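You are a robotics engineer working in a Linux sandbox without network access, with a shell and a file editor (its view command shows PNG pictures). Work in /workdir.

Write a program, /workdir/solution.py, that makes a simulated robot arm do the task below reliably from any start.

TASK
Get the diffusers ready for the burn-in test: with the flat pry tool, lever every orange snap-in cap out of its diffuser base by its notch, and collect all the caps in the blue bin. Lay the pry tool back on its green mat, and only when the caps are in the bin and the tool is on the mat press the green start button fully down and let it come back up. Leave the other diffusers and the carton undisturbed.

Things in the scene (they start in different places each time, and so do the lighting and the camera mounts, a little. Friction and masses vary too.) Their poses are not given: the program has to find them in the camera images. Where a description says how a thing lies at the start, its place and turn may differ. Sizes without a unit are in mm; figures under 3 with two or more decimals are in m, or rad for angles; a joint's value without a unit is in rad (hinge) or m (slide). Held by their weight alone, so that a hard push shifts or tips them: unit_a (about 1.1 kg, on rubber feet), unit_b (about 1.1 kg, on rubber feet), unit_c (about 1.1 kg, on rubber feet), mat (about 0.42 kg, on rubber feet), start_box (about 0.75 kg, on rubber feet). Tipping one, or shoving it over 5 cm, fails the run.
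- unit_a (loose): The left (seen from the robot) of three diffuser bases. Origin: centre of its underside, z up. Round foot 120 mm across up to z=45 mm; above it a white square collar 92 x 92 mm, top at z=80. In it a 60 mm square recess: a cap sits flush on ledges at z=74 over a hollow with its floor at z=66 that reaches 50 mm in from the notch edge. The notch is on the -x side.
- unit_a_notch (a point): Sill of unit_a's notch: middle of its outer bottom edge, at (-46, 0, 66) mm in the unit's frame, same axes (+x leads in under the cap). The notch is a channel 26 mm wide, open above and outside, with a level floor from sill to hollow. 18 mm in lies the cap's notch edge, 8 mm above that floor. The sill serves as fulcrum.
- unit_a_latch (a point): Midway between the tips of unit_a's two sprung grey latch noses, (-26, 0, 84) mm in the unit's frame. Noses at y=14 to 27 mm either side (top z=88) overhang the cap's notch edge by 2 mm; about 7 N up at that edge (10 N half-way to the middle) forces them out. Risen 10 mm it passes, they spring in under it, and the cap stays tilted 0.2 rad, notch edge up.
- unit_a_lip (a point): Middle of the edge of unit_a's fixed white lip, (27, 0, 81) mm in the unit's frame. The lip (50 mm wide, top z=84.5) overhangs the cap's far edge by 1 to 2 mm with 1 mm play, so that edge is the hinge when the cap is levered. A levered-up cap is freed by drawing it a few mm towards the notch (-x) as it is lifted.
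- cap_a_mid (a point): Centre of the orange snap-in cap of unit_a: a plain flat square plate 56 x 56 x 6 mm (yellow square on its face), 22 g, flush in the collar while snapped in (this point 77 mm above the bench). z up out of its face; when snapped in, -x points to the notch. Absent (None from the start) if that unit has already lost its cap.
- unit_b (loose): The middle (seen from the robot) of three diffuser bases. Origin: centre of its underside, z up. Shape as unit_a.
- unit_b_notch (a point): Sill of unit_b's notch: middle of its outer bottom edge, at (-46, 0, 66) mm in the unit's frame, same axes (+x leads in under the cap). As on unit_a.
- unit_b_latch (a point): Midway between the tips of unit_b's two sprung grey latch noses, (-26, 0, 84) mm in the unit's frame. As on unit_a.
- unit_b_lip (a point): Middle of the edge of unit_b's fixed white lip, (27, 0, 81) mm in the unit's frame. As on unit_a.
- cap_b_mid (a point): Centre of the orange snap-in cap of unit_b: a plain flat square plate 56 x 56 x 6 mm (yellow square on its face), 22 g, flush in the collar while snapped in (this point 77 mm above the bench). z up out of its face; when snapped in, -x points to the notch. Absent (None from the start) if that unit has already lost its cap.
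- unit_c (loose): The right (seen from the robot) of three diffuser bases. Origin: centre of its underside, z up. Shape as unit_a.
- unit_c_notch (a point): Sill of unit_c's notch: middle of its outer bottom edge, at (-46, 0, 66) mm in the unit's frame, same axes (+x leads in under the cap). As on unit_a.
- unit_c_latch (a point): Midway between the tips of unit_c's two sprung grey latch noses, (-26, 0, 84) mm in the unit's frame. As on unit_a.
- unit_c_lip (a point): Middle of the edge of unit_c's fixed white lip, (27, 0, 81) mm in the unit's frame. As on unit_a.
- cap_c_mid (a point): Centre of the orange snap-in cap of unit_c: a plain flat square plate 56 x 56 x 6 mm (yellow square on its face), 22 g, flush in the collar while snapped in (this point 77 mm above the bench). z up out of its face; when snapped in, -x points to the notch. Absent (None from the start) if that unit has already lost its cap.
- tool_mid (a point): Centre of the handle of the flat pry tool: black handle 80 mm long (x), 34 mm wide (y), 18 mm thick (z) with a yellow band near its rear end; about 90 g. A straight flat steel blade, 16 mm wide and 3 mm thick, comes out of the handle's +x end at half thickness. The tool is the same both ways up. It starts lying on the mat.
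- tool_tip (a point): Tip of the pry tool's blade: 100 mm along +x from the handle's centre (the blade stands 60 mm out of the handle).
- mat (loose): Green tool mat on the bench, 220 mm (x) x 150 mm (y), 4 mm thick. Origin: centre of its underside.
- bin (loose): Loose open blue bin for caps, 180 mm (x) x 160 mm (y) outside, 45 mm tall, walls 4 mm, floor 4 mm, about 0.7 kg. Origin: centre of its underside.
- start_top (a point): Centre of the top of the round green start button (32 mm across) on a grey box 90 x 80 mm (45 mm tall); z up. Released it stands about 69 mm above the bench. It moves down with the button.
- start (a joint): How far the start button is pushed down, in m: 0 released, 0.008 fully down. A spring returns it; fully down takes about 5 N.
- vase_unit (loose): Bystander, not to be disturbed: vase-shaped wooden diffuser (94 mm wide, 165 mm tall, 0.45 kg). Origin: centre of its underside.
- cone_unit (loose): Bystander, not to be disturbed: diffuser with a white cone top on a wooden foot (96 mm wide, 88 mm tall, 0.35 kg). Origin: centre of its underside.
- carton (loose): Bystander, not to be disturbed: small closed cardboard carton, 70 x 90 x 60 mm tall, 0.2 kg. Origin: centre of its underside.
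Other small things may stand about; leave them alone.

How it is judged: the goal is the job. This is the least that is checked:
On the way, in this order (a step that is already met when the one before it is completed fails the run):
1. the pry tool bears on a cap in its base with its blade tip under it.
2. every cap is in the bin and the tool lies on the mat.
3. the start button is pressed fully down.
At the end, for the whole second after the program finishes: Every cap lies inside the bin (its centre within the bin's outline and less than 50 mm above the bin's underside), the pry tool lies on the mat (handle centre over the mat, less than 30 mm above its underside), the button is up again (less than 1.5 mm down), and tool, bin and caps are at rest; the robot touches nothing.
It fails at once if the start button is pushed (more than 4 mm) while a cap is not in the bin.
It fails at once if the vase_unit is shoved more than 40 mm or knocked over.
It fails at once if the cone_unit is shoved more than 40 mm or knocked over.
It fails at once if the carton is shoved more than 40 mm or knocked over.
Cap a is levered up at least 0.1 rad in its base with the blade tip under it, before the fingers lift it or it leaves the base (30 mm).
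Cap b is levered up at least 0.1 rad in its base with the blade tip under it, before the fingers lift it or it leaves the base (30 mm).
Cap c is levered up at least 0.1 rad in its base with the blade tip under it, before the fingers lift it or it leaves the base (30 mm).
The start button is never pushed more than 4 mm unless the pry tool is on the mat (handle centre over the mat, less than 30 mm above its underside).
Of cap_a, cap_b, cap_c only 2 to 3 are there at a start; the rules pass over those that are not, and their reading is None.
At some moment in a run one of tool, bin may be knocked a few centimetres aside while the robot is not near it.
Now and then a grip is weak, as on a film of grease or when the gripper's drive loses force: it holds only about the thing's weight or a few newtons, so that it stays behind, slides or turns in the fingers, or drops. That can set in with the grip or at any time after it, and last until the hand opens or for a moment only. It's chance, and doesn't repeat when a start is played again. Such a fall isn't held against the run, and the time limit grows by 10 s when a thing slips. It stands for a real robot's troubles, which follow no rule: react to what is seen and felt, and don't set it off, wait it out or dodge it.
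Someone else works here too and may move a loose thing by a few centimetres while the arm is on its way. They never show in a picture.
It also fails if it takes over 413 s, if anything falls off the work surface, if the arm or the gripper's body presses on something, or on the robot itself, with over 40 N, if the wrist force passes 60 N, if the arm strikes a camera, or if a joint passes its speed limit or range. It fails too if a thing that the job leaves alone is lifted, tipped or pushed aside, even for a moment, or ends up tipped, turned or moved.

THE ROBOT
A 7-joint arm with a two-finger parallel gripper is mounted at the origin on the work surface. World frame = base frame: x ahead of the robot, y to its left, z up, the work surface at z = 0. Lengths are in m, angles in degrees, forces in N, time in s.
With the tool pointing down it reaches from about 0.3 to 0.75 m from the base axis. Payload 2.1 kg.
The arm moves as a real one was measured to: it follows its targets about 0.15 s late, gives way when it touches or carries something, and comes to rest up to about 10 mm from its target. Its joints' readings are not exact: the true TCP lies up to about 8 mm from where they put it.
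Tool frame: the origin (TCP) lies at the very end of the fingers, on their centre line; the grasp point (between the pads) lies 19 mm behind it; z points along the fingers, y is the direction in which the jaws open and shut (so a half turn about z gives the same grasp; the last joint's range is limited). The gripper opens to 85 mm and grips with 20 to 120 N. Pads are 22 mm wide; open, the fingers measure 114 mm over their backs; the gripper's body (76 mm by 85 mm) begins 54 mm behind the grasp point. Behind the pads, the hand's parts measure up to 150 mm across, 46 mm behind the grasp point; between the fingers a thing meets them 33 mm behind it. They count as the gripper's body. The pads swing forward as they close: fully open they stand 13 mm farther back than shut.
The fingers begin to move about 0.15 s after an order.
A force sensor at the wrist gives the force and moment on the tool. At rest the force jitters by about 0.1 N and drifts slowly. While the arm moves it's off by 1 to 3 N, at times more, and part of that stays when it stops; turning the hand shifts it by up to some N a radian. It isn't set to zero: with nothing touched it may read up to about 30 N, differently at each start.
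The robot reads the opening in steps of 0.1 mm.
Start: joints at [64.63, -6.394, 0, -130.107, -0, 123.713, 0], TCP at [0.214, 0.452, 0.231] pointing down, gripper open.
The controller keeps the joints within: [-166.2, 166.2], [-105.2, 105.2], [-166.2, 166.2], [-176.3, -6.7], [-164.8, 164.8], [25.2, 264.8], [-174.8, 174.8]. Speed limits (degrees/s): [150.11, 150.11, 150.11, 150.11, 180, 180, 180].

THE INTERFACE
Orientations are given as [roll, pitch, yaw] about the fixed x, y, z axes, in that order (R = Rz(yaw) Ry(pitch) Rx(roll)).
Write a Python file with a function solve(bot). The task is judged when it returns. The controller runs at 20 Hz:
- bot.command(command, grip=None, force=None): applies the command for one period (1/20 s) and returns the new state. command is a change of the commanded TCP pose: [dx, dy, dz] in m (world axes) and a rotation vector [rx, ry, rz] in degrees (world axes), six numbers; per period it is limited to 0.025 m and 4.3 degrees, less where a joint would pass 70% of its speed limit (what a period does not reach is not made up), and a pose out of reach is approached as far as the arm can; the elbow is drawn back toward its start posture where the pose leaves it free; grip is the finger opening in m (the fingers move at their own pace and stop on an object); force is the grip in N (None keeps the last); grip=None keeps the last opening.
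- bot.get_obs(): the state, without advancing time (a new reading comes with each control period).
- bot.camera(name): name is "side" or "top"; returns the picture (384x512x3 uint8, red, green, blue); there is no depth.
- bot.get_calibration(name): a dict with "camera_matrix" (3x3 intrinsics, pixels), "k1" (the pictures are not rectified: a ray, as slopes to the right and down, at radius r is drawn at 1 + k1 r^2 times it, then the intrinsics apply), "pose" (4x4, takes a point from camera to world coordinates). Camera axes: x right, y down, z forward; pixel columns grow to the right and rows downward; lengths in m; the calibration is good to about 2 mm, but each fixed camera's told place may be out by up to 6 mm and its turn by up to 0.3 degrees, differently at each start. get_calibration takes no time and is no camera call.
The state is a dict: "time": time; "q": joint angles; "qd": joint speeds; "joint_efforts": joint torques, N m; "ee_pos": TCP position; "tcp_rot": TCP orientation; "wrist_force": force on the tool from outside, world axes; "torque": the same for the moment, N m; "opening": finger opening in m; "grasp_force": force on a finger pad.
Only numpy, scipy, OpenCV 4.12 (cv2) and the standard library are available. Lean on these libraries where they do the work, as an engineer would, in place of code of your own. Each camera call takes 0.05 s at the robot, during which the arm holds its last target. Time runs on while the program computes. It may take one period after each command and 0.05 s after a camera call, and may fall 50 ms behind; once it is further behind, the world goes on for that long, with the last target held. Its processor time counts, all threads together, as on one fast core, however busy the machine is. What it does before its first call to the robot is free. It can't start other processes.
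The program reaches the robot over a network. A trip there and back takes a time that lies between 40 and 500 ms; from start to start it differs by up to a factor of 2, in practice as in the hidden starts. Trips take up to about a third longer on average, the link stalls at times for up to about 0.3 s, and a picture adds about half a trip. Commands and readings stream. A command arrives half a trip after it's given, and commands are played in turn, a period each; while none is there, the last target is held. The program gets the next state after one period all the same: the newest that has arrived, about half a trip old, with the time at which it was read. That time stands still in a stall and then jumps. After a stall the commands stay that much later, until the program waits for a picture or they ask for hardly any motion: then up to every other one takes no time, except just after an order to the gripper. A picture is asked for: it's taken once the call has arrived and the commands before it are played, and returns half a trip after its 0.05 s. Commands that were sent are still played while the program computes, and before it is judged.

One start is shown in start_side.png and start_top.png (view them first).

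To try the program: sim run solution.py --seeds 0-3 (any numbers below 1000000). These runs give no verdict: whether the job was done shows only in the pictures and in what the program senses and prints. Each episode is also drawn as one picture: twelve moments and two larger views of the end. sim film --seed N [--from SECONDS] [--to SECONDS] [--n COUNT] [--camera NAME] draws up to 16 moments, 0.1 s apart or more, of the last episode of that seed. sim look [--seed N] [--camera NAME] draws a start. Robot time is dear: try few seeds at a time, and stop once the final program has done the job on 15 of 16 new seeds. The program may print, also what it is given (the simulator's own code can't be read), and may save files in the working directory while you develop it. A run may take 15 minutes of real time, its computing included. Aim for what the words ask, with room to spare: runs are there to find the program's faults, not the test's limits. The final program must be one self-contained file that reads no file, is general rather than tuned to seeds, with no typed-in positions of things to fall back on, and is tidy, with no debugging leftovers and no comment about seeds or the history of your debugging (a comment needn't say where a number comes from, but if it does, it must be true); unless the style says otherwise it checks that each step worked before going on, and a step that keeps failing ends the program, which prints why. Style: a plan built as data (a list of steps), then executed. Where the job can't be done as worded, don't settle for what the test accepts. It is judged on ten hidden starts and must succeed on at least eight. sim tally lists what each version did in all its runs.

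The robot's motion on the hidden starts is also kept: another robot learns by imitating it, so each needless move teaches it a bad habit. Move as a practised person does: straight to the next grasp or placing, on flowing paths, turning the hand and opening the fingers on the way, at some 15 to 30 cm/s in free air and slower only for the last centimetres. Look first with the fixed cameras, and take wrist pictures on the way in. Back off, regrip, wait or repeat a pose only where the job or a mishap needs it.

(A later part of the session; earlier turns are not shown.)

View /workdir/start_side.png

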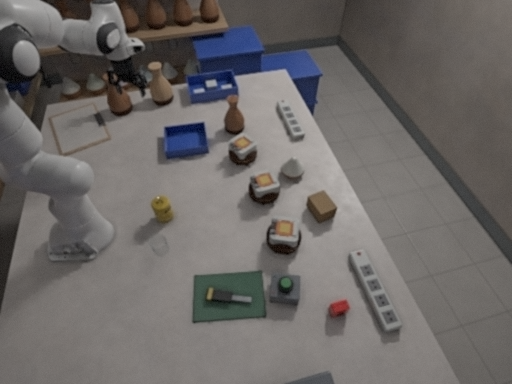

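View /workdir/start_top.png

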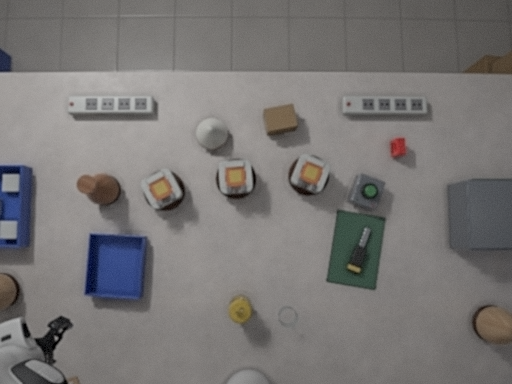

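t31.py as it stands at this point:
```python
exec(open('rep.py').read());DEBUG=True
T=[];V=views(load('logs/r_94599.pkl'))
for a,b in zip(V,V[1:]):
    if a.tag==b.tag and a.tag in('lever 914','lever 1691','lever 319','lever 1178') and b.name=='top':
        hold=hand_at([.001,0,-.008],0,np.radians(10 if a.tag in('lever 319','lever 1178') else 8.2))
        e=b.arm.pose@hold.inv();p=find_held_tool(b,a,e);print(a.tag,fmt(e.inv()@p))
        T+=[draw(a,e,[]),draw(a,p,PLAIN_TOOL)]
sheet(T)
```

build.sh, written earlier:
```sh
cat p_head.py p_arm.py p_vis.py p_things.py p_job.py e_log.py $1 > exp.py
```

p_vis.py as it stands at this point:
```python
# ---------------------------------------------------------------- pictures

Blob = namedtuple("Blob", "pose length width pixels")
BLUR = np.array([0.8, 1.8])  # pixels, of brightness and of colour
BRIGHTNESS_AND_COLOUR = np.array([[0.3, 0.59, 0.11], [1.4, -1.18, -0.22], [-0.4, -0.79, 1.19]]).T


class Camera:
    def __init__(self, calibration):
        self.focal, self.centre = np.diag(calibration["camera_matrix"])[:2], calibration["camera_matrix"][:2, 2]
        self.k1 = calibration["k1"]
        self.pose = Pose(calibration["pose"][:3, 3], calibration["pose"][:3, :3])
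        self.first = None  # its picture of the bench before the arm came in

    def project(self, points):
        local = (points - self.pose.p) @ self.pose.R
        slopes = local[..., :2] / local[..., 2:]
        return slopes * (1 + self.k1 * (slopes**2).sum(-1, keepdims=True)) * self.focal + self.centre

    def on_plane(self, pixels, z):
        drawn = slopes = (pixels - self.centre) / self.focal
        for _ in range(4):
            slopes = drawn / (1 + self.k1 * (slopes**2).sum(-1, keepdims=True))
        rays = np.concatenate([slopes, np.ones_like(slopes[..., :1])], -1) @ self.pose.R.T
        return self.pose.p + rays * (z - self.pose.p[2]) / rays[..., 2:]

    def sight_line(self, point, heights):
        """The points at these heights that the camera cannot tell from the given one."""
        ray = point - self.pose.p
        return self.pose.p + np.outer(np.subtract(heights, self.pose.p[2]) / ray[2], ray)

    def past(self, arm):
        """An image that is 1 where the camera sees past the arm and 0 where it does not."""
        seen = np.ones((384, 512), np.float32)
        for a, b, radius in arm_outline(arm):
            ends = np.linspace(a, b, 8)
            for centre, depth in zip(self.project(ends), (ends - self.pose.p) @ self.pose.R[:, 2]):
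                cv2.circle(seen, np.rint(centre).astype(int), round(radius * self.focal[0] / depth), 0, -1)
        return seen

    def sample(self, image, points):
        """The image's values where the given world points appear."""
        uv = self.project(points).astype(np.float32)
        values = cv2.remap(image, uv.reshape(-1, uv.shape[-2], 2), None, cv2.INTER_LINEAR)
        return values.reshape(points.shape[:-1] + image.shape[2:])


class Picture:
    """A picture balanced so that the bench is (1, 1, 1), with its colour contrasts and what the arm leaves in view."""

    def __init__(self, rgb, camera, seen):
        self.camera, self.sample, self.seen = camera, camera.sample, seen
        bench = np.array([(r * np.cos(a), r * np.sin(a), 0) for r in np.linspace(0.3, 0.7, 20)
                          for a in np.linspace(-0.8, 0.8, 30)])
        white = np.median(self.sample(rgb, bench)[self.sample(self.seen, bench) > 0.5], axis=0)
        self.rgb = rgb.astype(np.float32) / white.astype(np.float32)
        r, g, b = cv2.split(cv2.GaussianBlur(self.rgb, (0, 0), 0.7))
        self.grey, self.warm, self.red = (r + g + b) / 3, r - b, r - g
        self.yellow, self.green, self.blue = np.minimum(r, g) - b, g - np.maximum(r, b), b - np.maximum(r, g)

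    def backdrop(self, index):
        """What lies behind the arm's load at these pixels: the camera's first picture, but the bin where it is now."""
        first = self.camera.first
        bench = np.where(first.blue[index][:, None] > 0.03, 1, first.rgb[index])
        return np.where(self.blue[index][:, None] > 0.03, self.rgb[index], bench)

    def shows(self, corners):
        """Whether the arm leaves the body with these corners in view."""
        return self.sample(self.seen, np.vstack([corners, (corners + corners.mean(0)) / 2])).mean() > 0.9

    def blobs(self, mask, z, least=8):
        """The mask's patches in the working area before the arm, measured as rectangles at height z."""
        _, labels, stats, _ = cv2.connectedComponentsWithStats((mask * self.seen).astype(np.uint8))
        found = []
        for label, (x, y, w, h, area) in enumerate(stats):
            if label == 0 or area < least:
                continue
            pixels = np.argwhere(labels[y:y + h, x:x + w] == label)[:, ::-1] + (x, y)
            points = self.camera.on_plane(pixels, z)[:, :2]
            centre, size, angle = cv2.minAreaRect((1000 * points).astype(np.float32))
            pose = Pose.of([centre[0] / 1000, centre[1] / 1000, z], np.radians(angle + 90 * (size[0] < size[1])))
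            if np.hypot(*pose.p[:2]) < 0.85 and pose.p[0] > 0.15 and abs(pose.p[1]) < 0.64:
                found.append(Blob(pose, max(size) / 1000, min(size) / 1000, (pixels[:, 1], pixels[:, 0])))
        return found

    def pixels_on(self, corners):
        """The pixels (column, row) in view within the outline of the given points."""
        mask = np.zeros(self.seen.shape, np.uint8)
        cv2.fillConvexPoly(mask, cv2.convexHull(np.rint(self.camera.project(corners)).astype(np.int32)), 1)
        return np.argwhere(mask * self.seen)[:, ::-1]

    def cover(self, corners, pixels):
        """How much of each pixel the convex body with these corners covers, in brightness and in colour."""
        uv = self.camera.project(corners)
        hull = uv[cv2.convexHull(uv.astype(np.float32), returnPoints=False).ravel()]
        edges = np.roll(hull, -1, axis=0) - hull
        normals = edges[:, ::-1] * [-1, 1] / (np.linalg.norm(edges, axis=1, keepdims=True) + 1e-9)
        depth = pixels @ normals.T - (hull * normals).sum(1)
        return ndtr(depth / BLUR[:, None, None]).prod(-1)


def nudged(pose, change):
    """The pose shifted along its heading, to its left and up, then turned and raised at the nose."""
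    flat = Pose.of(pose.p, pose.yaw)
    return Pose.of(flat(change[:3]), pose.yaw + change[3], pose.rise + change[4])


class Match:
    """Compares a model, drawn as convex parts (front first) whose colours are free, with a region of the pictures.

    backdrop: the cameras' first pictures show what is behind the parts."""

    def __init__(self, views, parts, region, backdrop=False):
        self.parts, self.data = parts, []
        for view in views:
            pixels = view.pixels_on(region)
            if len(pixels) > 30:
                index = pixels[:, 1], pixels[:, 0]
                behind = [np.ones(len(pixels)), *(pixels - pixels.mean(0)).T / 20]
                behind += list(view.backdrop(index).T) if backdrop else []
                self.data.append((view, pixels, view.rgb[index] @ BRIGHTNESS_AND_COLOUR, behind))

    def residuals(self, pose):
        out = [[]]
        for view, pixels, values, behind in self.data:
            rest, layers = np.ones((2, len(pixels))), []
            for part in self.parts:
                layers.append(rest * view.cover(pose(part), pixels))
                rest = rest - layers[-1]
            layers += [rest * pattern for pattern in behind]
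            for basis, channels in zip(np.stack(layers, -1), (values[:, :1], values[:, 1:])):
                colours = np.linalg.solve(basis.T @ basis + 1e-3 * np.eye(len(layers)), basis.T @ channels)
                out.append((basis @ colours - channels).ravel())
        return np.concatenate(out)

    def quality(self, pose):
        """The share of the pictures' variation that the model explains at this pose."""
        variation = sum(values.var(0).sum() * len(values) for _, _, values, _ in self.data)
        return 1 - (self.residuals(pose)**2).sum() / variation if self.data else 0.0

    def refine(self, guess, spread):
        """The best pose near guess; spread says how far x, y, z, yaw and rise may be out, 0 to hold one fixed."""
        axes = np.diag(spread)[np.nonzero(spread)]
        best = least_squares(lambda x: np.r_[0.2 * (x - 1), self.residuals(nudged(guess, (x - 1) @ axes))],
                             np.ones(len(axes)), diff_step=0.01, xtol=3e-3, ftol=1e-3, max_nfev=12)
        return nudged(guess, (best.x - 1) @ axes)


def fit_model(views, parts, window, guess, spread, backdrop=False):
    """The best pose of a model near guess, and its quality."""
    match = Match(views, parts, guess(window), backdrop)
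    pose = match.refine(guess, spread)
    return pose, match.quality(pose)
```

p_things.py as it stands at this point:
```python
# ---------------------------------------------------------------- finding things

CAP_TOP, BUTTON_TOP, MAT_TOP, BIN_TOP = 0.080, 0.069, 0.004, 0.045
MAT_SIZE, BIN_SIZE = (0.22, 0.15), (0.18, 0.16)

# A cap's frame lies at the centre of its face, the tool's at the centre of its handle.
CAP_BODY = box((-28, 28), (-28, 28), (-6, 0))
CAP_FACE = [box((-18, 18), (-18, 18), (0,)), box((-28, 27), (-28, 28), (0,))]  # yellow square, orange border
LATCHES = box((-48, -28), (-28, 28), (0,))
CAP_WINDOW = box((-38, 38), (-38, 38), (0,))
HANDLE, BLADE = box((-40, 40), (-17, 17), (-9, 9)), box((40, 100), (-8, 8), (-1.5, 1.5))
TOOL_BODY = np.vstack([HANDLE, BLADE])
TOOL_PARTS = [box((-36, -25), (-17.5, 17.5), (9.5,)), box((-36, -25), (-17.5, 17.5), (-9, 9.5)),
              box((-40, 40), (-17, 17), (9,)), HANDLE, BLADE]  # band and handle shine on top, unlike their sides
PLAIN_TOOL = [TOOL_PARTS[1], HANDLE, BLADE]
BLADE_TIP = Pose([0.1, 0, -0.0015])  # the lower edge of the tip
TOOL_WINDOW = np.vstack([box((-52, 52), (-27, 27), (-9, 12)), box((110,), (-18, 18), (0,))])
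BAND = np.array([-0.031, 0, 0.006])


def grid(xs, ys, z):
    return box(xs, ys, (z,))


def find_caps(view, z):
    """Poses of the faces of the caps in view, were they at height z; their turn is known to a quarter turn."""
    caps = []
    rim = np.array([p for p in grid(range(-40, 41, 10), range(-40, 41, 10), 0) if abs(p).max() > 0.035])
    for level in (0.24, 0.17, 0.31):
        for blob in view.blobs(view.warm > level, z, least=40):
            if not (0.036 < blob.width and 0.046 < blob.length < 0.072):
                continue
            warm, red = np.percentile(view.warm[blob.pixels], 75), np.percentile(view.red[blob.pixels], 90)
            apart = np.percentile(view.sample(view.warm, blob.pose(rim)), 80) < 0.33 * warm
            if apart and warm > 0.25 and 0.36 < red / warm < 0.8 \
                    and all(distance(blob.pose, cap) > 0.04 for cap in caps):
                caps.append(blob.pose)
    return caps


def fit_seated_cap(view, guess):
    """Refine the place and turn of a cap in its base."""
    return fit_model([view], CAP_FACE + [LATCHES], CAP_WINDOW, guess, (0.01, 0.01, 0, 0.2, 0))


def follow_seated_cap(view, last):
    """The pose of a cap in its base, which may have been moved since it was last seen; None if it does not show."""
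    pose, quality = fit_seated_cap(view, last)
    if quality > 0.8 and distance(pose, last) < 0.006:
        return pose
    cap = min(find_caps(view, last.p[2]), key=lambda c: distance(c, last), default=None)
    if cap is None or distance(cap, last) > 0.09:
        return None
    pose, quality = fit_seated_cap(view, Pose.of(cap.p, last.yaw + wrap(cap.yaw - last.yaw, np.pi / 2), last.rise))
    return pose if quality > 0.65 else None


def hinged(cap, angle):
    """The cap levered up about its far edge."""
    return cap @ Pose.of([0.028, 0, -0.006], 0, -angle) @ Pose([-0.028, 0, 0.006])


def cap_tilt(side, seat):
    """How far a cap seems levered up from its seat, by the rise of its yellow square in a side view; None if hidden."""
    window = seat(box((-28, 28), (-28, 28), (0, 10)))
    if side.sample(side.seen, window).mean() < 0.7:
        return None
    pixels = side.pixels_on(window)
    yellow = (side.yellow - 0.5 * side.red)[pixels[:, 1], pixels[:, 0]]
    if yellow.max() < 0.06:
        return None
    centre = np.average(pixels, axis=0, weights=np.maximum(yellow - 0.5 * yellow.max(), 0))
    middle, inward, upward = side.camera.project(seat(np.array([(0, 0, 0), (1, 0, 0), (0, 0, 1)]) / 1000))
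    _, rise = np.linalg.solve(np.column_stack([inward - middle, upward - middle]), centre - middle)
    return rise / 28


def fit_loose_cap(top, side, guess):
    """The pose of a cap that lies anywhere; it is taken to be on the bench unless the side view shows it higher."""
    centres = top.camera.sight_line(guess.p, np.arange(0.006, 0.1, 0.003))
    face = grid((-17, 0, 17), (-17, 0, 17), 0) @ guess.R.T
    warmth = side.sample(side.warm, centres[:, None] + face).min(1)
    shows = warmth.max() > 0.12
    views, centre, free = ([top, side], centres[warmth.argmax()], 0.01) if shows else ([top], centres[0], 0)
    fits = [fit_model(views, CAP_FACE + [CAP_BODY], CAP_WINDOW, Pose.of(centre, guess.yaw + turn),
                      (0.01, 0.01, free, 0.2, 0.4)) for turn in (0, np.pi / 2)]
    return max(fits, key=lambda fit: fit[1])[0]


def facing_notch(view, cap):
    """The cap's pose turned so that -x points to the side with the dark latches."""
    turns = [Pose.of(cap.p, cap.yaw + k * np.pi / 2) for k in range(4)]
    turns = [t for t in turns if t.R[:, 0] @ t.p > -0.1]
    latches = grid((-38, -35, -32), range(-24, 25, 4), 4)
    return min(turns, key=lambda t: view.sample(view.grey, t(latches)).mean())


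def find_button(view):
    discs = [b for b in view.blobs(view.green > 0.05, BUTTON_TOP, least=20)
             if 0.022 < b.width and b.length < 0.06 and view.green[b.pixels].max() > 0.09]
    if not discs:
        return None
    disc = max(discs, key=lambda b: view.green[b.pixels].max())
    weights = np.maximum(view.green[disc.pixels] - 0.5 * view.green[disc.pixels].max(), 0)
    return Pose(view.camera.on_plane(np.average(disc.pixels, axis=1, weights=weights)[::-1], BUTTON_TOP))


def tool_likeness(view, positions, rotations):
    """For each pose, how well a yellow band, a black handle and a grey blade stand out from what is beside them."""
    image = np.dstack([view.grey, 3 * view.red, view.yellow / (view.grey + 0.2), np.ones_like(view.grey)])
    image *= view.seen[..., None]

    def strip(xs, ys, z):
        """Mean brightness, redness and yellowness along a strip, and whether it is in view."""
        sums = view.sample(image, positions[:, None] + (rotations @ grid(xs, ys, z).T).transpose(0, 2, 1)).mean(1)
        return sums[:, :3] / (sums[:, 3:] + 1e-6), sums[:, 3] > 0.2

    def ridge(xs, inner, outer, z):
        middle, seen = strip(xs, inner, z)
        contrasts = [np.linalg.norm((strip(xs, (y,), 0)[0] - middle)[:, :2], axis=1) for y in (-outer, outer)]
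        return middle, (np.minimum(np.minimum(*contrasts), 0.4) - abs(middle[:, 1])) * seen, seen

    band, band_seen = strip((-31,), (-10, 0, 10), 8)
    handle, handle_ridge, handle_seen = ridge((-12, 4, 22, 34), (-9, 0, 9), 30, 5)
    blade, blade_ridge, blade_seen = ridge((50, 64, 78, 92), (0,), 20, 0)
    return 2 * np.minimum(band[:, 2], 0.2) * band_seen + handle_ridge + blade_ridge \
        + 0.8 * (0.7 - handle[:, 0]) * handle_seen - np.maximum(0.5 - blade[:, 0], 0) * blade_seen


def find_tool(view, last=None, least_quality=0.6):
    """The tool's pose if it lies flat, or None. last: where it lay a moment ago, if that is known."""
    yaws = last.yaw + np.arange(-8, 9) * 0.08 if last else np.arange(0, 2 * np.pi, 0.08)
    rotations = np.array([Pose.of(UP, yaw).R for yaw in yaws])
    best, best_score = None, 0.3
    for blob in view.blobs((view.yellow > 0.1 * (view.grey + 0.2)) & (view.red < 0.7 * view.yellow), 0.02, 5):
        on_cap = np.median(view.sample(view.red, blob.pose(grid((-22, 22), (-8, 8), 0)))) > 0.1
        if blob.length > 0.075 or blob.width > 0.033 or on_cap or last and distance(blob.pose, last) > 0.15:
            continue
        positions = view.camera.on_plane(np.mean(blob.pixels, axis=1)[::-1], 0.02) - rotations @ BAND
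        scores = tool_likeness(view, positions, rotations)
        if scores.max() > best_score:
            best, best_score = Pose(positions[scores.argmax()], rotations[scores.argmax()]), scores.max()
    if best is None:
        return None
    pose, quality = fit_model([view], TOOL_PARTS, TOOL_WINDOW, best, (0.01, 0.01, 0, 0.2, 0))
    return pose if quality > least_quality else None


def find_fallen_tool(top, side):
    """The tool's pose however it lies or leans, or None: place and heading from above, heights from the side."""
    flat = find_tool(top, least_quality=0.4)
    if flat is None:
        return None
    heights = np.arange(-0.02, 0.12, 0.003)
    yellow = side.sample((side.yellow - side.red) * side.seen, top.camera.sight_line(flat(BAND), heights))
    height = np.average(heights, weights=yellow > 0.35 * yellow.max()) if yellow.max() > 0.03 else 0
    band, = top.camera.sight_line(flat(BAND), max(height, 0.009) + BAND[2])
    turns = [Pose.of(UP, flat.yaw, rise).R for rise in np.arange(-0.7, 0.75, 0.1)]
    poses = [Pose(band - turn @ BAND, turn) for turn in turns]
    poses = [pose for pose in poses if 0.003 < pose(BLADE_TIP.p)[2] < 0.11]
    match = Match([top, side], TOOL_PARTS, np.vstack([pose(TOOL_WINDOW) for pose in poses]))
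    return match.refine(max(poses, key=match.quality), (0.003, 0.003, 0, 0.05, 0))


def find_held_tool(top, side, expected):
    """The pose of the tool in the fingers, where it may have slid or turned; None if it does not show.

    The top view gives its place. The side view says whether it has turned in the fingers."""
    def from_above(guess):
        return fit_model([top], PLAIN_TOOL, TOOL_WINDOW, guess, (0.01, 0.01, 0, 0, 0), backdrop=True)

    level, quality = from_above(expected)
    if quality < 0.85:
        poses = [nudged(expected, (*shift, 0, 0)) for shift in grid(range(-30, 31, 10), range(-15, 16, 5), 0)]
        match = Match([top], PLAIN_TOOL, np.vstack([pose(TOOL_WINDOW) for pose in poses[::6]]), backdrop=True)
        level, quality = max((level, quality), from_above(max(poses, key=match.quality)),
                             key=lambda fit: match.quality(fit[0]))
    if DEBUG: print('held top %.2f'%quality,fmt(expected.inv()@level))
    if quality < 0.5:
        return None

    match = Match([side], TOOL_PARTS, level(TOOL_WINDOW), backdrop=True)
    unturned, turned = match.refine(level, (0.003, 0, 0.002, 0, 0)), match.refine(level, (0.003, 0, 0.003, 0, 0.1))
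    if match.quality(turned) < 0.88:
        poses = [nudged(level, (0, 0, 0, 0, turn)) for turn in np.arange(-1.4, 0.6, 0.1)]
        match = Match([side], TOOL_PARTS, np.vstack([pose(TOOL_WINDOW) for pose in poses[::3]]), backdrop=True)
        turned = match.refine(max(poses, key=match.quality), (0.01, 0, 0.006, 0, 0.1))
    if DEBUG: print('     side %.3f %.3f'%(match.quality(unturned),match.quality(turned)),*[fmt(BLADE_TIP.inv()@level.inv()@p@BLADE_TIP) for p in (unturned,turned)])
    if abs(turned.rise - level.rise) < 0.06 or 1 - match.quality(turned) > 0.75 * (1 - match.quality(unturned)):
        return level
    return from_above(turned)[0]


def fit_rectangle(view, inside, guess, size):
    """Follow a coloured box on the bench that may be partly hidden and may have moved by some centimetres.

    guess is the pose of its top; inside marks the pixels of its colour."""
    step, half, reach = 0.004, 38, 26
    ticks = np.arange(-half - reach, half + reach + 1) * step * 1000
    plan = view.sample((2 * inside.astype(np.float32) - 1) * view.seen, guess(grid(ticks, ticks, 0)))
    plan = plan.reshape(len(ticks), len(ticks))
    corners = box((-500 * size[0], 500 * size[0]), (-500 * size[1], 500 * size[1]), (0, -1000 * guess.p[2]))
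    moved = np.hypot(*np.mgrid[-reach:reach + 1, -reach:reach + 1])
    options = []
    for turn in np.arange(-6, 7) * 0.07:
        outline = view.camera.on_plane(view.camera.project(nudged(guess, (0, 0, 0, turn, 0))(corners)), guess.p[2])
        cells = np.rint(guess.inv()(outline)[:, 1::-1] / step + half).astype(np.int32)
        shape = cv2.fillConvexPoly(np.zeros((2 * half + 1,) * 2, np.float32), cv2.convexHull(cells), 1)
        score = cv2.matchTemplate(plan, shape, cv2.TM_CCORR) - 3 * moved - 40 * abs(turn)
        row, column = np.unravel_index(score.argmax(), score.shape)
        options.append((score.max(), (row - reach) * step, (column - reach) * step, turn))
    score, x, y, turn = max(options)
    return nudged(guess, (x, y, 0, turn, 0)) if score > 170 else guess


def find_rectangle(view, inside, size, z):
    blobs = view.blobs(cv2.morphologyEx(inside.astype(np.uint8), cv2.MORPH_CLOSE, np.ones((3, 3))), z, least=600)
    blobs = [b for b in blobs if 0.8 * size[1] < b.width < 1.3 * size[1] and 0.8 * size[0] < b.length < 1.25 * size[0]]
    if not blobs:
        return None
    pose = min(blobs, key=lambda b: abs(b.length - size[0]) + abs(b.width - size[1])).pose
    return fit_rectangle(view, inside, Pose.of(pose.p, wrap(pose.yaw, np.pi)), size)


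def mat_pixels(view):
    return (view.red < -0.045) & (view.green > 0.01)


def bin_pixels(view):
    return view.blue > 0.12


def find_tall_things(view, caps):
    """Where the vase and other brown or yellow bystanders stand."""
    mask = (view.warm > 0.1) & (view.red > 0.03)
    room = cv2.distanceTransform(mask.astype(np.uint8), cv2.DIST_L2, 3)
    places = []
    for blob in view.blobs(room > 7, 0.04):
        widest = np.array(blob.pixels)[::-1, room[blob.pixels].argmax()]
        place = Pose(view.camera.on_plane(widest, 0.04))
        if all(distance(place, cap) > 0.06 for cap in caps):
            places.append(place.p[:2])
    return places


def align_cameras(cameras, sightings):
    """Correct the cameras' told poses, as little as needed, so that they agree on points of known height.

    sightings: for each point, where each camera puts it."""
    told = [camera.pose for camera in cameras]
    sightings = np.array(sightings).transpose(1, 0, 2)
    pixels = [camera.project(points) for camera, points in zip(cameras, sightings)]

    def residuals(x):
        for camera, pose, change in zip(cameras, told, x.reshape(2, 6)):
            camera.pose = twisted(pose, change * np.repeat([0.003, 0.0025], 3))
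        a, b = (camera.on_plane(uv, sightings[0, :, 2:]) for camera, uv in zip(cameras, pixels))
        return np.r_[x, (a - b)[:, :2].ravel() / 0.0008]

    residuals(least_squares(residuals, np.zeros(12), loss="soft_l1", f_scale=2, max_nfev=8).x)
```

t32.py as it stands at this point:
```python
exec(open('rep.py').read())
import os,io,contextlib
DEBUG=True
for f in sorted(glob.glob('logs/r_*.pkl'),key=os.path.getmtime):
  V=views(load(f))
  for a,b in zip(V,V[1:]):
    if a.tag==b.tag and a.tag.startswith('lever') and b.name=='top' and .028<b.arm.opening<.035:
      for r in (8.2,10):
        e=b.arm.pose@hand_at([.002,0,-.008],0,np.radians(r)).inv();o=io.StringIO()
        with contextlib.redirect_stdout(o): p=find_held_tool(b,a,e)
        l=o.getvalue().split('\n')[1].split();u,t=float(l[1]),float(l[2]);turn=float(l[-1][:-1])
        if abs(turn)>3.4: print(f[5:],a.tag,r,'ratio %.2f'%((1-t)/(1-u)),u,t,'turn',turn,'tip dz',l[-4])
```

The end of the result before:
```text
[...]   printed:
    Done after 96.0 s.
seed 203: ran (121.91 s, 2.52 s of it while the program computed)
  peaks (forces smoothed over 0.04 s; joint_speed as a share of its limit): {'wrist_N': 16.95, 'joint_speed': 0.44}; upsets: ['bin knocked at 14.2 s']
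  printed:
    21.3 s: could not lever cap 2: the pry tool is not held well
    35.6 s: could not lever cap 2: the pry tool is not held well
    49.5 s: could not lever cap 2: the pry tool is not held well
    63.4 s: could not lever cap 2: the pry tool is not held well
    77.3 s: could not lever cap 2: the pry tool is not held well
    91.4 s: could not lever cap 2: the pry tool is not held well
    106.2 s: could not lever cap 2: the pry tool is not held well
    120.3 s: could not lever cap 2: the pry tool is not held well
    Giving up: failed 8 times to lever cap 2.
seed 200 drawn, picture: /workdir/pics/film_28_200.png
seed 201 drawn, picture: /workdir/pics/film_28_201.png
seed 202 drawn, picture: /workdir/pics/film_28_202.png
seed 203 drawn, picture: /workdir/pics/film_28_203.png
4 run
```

```bash
cd /workdir && echo "MOST_FAILURES=2" > hook.py; sh build.sh hook.py; sim run exp.py --seeds 203
```

```text
seed 203: ran (36.83 s, 0.89 s of it while the program computed)
  peaks (forces smoothed over 0.04 s; joint_speed as a share of its limit): {'wrist_N': 9.88, 'joint_speed': 0.44}; upsets: ['bin knocked at 14.2 s']
  printed:
    -- 0.0 survey 0
    lag 11 ['(615.9 274.8 80.0 | 15.1 0.0)', '(645.1 -13.4 80.0 | -9.7 0.0)', '(612.4 -207.3 80.0 | -26.0 0.0)'] tool (331.6 379.7 14.0 | 9.3 0.0) btn (559.7 430.7 69.0 | 0.0 0.0) mat (347.6 374.6 4.0 | 16.6 0.0) bin (355.7 -322.9 45.0 | 10.4 0.0) [[0.78, -0.12], [0.57, -0.38], [0.25, 0.03]]
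    -- 1.1 take_tool 2
      hold (2.3 0.0 -7.6 | 0.0 10.0) off [0.     0.     3.7607]
    -- 7.3 lever 110
    held top 0.94 (-1.3 4.3 0.3 | 0.0 0.0)
         side 0.882 0.894 (0.5 -0.0 -1.6 | 0.0 0.0) (-2.9 -0.0 -29.2 | -0.0 -12.8)
      hold (3.6 0.0 -7.8 | 0.0 10.0) off [ 1.0739 -4.1345  3.7607]
      tip [-37.7863   1.4117  66.6868]
      tilt 0.25510876273108496 flat -0.06705531839336706
    -- 17.1 lever 267
    held top 0.94 (0.1 -2.8 -0.0 | -0.0 -0.0)
         side 0.867 0.909 (0.1 -0.0 3.1 | 0.0 -0.0) (-4.4 -0.0 -27.0 | -0.0 -13.0)
      hold (5.0 0.0 -1.5 | 0.0 23.0) off [ 1.5065 -1.3219  3.7607]
    20.9 s: could not lever cap 2: the pry tool is not held well
    -- 20.9 lay_tool 321
    -- 24.7 take_tool 392
      hold (2.1 0.0 -7.7 | 0.0 10.1) off [ 1.0739 -4.1345  3.8367]
    -- 31.3 lever 510
    held top 0.96 (-1.6 -0.5 0.1 | -0.0 0.0)
         side 0.854 0.913 (-1.1 -0.0 3.4 | -0.0 0.0) (-7.2 -0.0 -30.8 | -0.0 -15.8)
      hold (5.8 0.0 -2.6 | 0.0 25.9) off [ 1.5396 -1.1363  3.8367]
    35.1 s: could not lever cap 2: the pry tool is not held well
    Giving up: failed 2 times to lever cap 2.
    logs/r_61441.pkl
seed 203 drawn, picture: /workdir/pics/film_29_203.png
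1 run
```

```bash
cd /workdir && cat > t31.py <<'E'
exec(open('rep.py').read());DEBUG=True
T=[]
for f in sys.argv[1:]:
 f,*tags=f.split(':');V=views(load(f))
 for a,b in zip(V,V[1:]):
    if a.tag==b.tag and a.tag.startswith('lever') and b.name=='top' and (not tags or a.tag.split()[1] in tags):
        hold=hand_at([.003,0,-.008],0,np.radians(10))
        e=b.arm.pose@hold.inv();p=find_held_tool(b,a,e);print(a.tag,fmt(e.inv()@p))
        T+=[draw(a,e,[],h=30,k=7),draw(a,e,PLAIN_TOOL,h=30,k=7),draw(a,p,PLAIN_TOOL,h=30,k=7),draw(b,e,[],h=30,k=7)]
sheet(T)
E
python3 t31.py logs/r_61441.pkl
```

View /workdir/v2.png

```text
held top 0.94 (-0.6 4.2 0.1 | -0.0 -0.0)
     side 0.888 0.903 (0.6 0.0 -1.7 | 0.0 0.0) (-2.2 0.0 -28.5 | 0.0 -11.2)
lever 150 (-0.6 4.2 0.1 | -0.0 -0.0)
held top 0.94 (-0.4 -2.8 0.0 | 0.0 -0.0)
     side 0.864 0.905 (-0.0 0.0 2.2 | 0.0 0.0) (-4.6 -0.0 -27.3 | 0.0 -12.9)
lever 321 (-1.5 -2.8 -5.0 | 0.1 -12.9)
held top 0.96 (-0.7 -0.5 0.0 | 0.0 0.0)
     side 0.854 0.913 (-1.1 0.0 3.0 | 0.0 -0.0) (-7.2 -0.0 -31.1 | 0.0 -15.9)
lever 563 (-1.9 -0.2 -3.9 | -0.0 -15.9)
```

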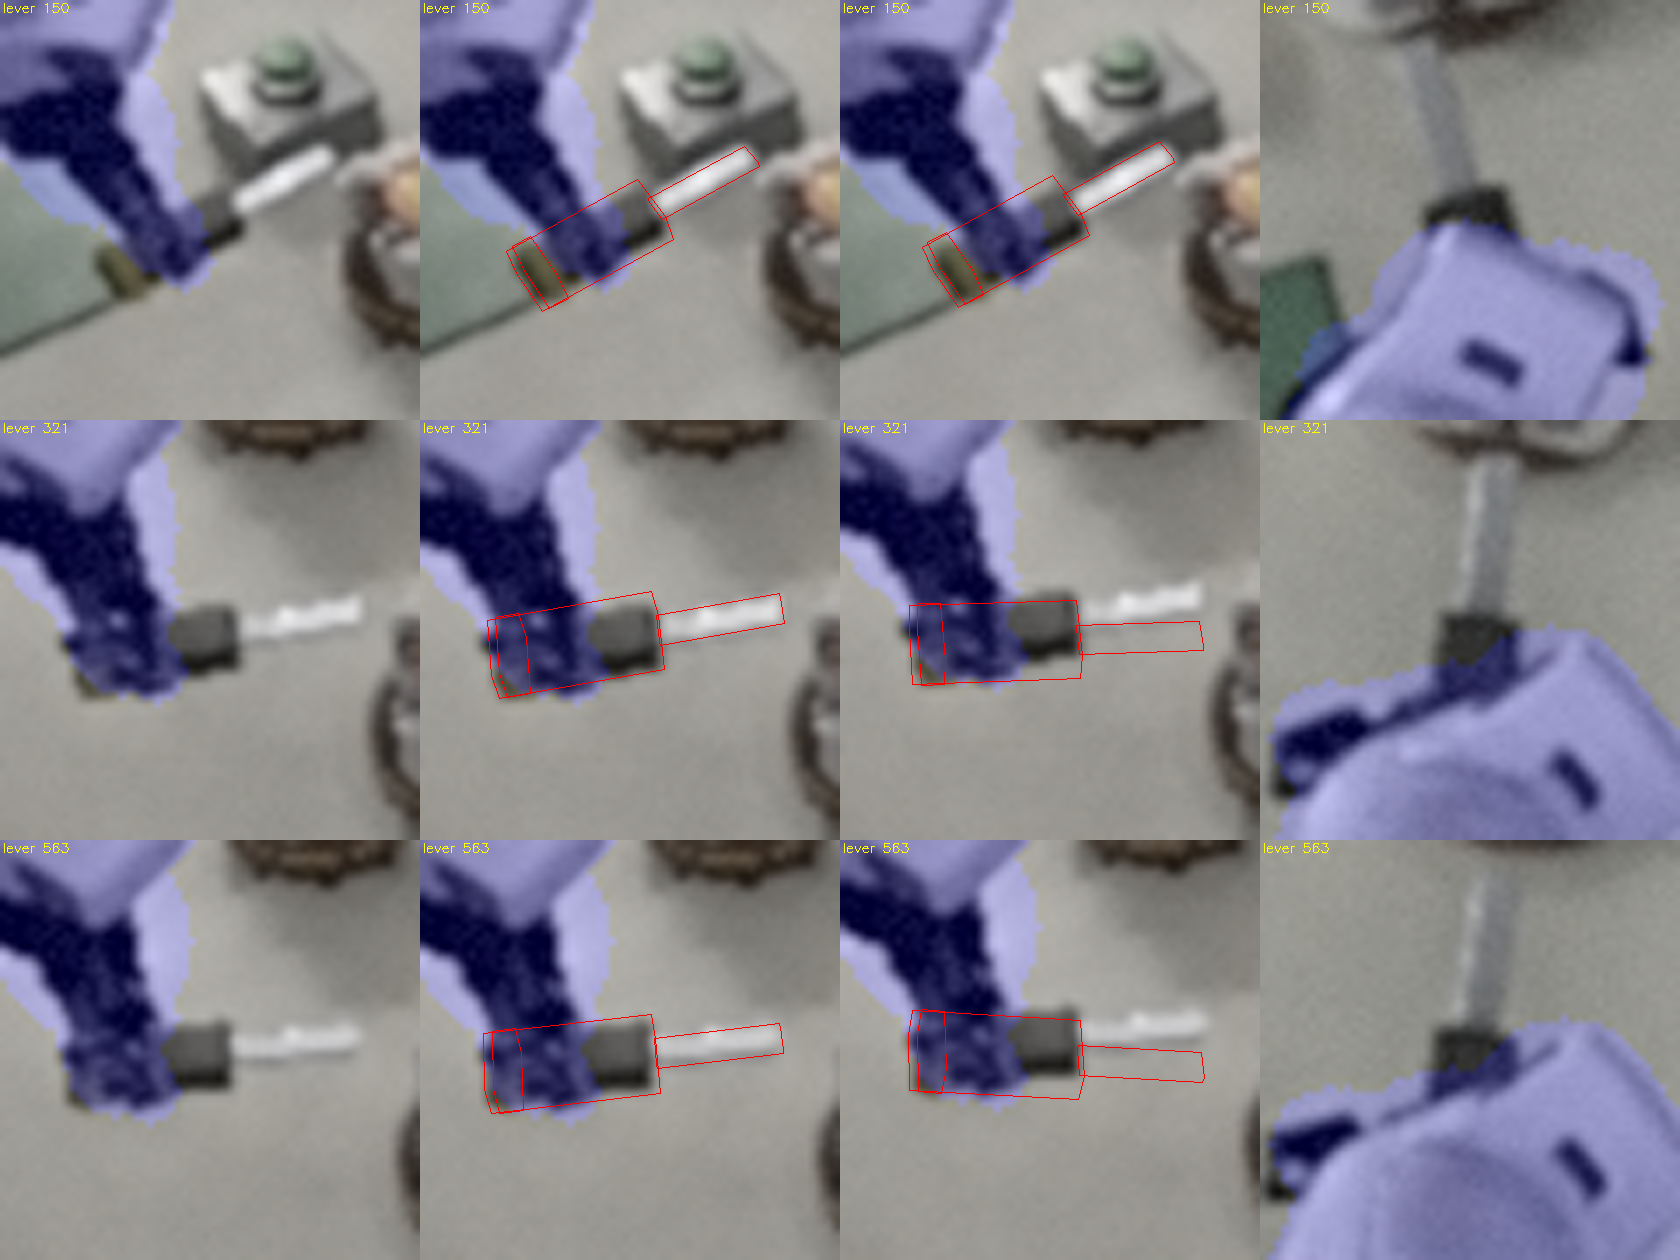

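```bash
cd /workdir && python3 - <<'E'
s=open('p_vis.py').read()
s=s.replace("first.blue[index][:, None]","first.blue[index][..., None]").replace("self.blue[index][:, None]","self.blue[index][..., None]")
open('p_vis.py','w').write(s)
s=open('p_things.py').read()
a=s.index("def find_held_tool");b=s.index("def fit_rectangle")
s=s[:a]+'''def blade_turn(side, tool):
    """By how much the held tool's nose is higher than in this pose, as an angle; 0 if the blade does not show."""
    change = np.linalg.norm(side.rgb - side.backdrop(...), axis=2) * side.seen * side.camera.first.seen
    turns, lines = np.arange(-1.2, 0.6, 0.02), box(range(55, 96, 5), (0,), (-22, 0, 22))
    points = np.array([nudged(tool, (0, 0, 0, 0, turn))(lines) for turn in turns])
    below, on, above = side.sample(change.astype(np.float32), points).reshape(len(turns), -1, 3).transpose(2, 0, 1)
    ridge = np.percentile(on - np.maximum(below, above), 35, axis=1) / (1 + abs(turns))
    if DEBUG: print('     side ridge %.2f'%ridge.max(), 'level %.2f'%ridge[60], end=' ')
    if ridge.max() < 0.08:
        return 0.0
    peak = abs(turns - turns[ridge.argmax()]) < 0.2
    return np.average(turns, weights=peak * np.maximum(ridge - 0.5 * ridge.max(), 0))


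def find_held_tool(top, side, expected):
    """The pose of the tool in the fingers, where it may have slid or turned; None if it does not show.

    The top view gives its place. The side view, if given, says whether it has turned in the fingers."""
    def from_above(guess):
        return fit_model([top], PLAIN_TOOL, TOOL_WINDOW, guess, (0.01, 0.01, 0, 0, 0), backdrop=True)

    level, quality = from_above(expected)
    if quality < 0.85:
        poses = [nudged(expected, (*shift, 0, 0)) for shift in grid(range(-30, 31, 10), range(-15, 16, 5), 0)]
        match = Match([top], PLAIN_TOOL, np.vstack([pose(TOOL_WINDOW) for pose in poses[::6]]), backdrop=True)
        level, quality = max((level, quality), from_above(max(poses, key=match.quality)),
                             key=lambda fit: match.quality(fit[0]))
    if DEBUG: print('held top %.2f'%quality,fmt(expected.inv()@level),end=' ')
    if quality < 0.5:
        return None
    turn = blade_turn(side, level) if side else 0.0
    if DEBUG: print('turn %.1f'%np.degrees(turn))
    return level if abs(turn) < 0.08 else from_above(nudged(level, (0, 0, 0, 0, turn)))[0]


'''+s[b:]
open('p_things.py','w').write(s)
E
cat > t32.py <<'E'
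exec(open('rep.py').read())
import os
for f in sorted(glob.glob('logs/r_*.pkl'),key=os.path.getmtime):
  V=views(load(f))
  for a,b in zip(V,V[1:]):
    if a.tag==b.tag and a.tag.startswith('lever') and b.name=='top' and .028<b.arm.opening<.035:
        e=b.arm.pose@hand_at([.002,0,-.008],0,np.radians(10)).inv()
        DEBUG=True;print(f[5:12],a.tag[6:],end=' ');find_held_tool(b,a,e);DEBUG=False
        print(' '*85,[round(np.degrees((e.inv()@(find_held_tool(b,a,nudged(e,(0,0,0,0,t))) or nudged(e,(0,0,0,0,1.5)))).rise)) for t in (-.25,.15,.3,.6)])
E
python3 t32.py | paste - - | sed 's/  */ /g'
```

```text
r_52332 150 held top 0.96 (-1.5 -2.7 0.3 | 0.0 -0.0) side ridge 0.50 level 0.47 turn -1.8	 [-3, -1, -1, 0]
r_52332 331 held top 0.96 (-1.2 1.1 0.2 | -0.0 0.0) side ridge 1.28 level 1.28 turn 1.5	 [1, 2, 2, 2]
r_52332 510 held top 0.91 (-0.4 -0.4 0.0 | -0.0 -0.0) side ridge 0.53 level 0.52 turn 3.3	 [4, 4, 3, 2]
r_95767 140 held top 0.94 (-1.0 -4.6 0.2 | -0.0 -0.0) side ridge 0.02 level -0.06 turn 0.0	 [-14, 9, 17, 34]
r_95767 327 held top 0.96 (-2.0 1.4 0.1 | 0.0 -0.0) side ridge 0.01 level -0.03 turn 0.0	 [-14, 9, 17, 34]
r_95767 547 held top 0.96 (-0.4 -2.3 0.0 | 0.0 0.0) side ridge 0.12 level -0.36 turn 18.1	 [19, 18, 17, 15]
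r_32849 147 held top 0.89 (-0.1 -2.1 0.0 | -0.0 -0.0) side ridge 0.47 level 0.46 turn 2.2	 [1, 4, 4, 6]
r_32849 318 held top 0.95 (-1.8 1.2 0.2 | 0.0 0.0) side ridge 0.21 level 0.21 turn 1.5	 [1, 2, 2, 1]
r_32849 486 held top 0.95 (-2.4 -0.5 0.1 | 0.0 -0.0) side ridge 0.32 level 0.32 turn 0.3	 [1, 0, -1, -2]
r_56731 195 held top 0.94 (-1.3 1.5 0.1 | -0.0 -0.0) side ridge 0.34 level 0.34 turn 1.8	 [2, 2, 2, 2]
r_56731 365 held top 0.87 (3.3 -1.0 -0.6 | 0.0 -0.0) side ridge 0.78 level 0.77 turn 1.1	 [-2, 3, 5, 8]
r_15432 184 held top 0.92 (-1.2 3.1 0.1 | 0.0 0.0) side ridge 0.09 level -0.26 turn 18.7	 [-14, 18, 17, 17]
r_15432 239 held top 0.90 (-0.8 -0.2 0.0 | 0.0 0.0) side ridge 0.04 level -0.24 turn 0.0	 [-14, 9, 17, 34]
r_15432 389 held top 0.97 (-1.1 -2.2 0.1 | 0.0 -0.0) side ridge 0.15 level -0.13 turn -12.4	 [-14, -12, -12, -13]
r_15432 545 held top 0.96 (1.3 -1.4 -0.2 | 0.0 -0.0) side ridge 0.03 level -0.12 turn 0.0	 [-14, 9, 17, 34]
r_1118. 151 held top 0.89 (0.5 -3.5 -0.1 | 0.0 0.0) side ridge 0.60 level 0.60 turn 0.2	 [-1, 2, 2, 4]
r_1118. 720 held top 0.95 (-0.3 -2.8 0.0 | 0.0 -0.0) side ridge 0.10 level 0.05 turn 4.3	 [4, 9, 5, 7]
r_1118. 898 held top 0.93 (0.1 1.6 -0.0 | 0.0 -0.0) side ridge 0.13 level 0.08 turn -5.1	 [-4, -6, -7, 34]
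r_87728 151 held top 0.95 (0.4 -4.4 -0.1 | -0.0 -0.0) side ridge 0.54 level -0.12 turn 5.2	 [4, 9, 7, 15]
r_87728 394 held top 0.98 (-5.5 1.0 0.9 | -0.0 -0.0) side ridge 0.96 level 0.94 turn 1.1	 [-1, 2, 3, 5]
r_87728 575 held top 0.92 (-5.7 -1.5 0.2 | -0.0 -0.0) side ridge 0.21 level -0.25 turn 10.7	 [13, 9, 9, 7]
r_18240 194 held top 0.94 (-0.7 3.8 0.0 | 0.0 0.0) side ridge 0.12 level 0.06 turn 3.7	 [6, 3, 1, 1]
r_18240 332 held top 0.94 (-1.1 -0.6 0.0 | -0.0 -0.0) side ridge 0.22 level 0.10 turn 3.9	 [6, 3, 2, 0]
r_18240 573 held top 0.93 (-1.7 -0.4 0.1 | -0.0 -0.0) side ridge 0.09 level 0.03 turn 3.3	 [-14, 2, 17, 34]
r_18240 774 held top 0.96 (-1.8 2.0 0.3 | -0.0 -0.0) side ridge 1.75 level 1.75 turn 0.8	 [0, 1, 1, 2]
r_18240 916 held top 0.94 (3.3 1.4 -0.5 | -0.0 -0.0) side ridge 1.51 level 0.70 turn 5.5	 [5, 9, 6, 7]
r_18240 1008 held top 0.96 (2.7 0.9 -0.4 | 0.0 -0.0) side ridge 1.55 level 0.63 turn 5.4	 [5, 9, 6, 7]
r_18240 1389 held top 0.95 (-1.8 -0.4 0.3 | -0.0 0.0) side ridge 1.68 level 1.68 turn -1.9	 [-3, -2, -1, -1]
r_8272. 163 held top 0.93 (0.1 -0.0 -0.0 | -0.0 -0.0) side ridge 0.01 level -0.14 turn 0.0	 [-14, 9, 17, 34]
r_8272. 689 held top 0.94 (-3.0 0.0 0.5 | 0.0 -0.0) side ridge 0.02 level -0.34 turn 0.0	 [-14, 9, 17, 34]
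r_8272. 867 held top 0.97 (-3.2 -1.7 0.3 | 0.0 -0.0) side ridge 0.04 level -0.20 turn 0.0	 [-14, 9, 17, 34]
r_8272. 1039 held top 0.93 (-4.4 0.6 0.2 | -0.0 -0.0) side ridge 0.05 level -0.11 turn 0.0	 [-14, 9, 17, 34]
r_8272. 2019 held top 0.97 (-3.4 -0.1 0.4 | -0.0 -0.0) side ridge 0.09 level -0.20 turn -5.7	 [-6, -6, 17, 34]
r_33470 181 held top 0.93 (-1.3 0.2 0.1 | -0.0 -0.0) side ridge 0.02 level -0.09 turn 0.0	 [-14, 9, 17, 34]
r_33470 335 held top 0.93 (-1.3 1.5 0.1 | 0.0 -0.0) side ridge 0.00 level -0.04 turn 0.0	 [-14, 9, 17, 34]
r_15406 190 held top 0.90 (-0.7 -3.3 0.0 | 0.0 0.0) side ridge 0.10 level -0.18 turn -7.5	 [-8, -8, -8, 34]
r_15406 358 held top 0.94 (-0.5 -0.5 0.1 | -0.0 -0.0) side ridge 0.31 level -0.18 turn 10.2	 [10, 9, 11, 13]
r_17748 150 held top 0.94 (-1.8 -1.7 0.3 | -0.0 -0.0) side ridge 0.06 level -0.16 turn 0.0	 [-14, 9, 17, 34]
r_17748 324 held top 0.92 (-1.5 1.5 0.1 | -0.0 0.0) side ridge 0.16 level -0.06 turn -9.3	 [-8, -10, -11, -13]
r_94599 145 held top 0.90 (-3.3 -2.4 0.5 | -0.0 0.0) side ridge 0.51 level 0.45 turn -2.6	 [-4, -2, -1, 1]
r_94599 425 held top 0.96 (-7.2 1.4 0.3 | -0.0 -0.0) side ridge 0.12 level -0.01 turn -7.8	 [-5, -9, -12, 34]
r_61441 150 held top 0.94 (-1.6 4.2 0.3 | -0.0 -0.0) side ridge 0.02 level -0.14 turn 0.0	 [-14, 9, 17, 34]
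r_61441 321 held top 0.94 (-1.4 -2.8 0.1 | 0.0 -0.0) side ridge 0.01 level -0.04 turn 0.0	 [-14, 9, 17, 34]
r_61441 563 held top 0.96 (-1.7 -0.5 0.1 | 0.0 0.0) side ridge 0.01 level -0.04 turn 0.0	 [-14, 9, 17, 34]
```

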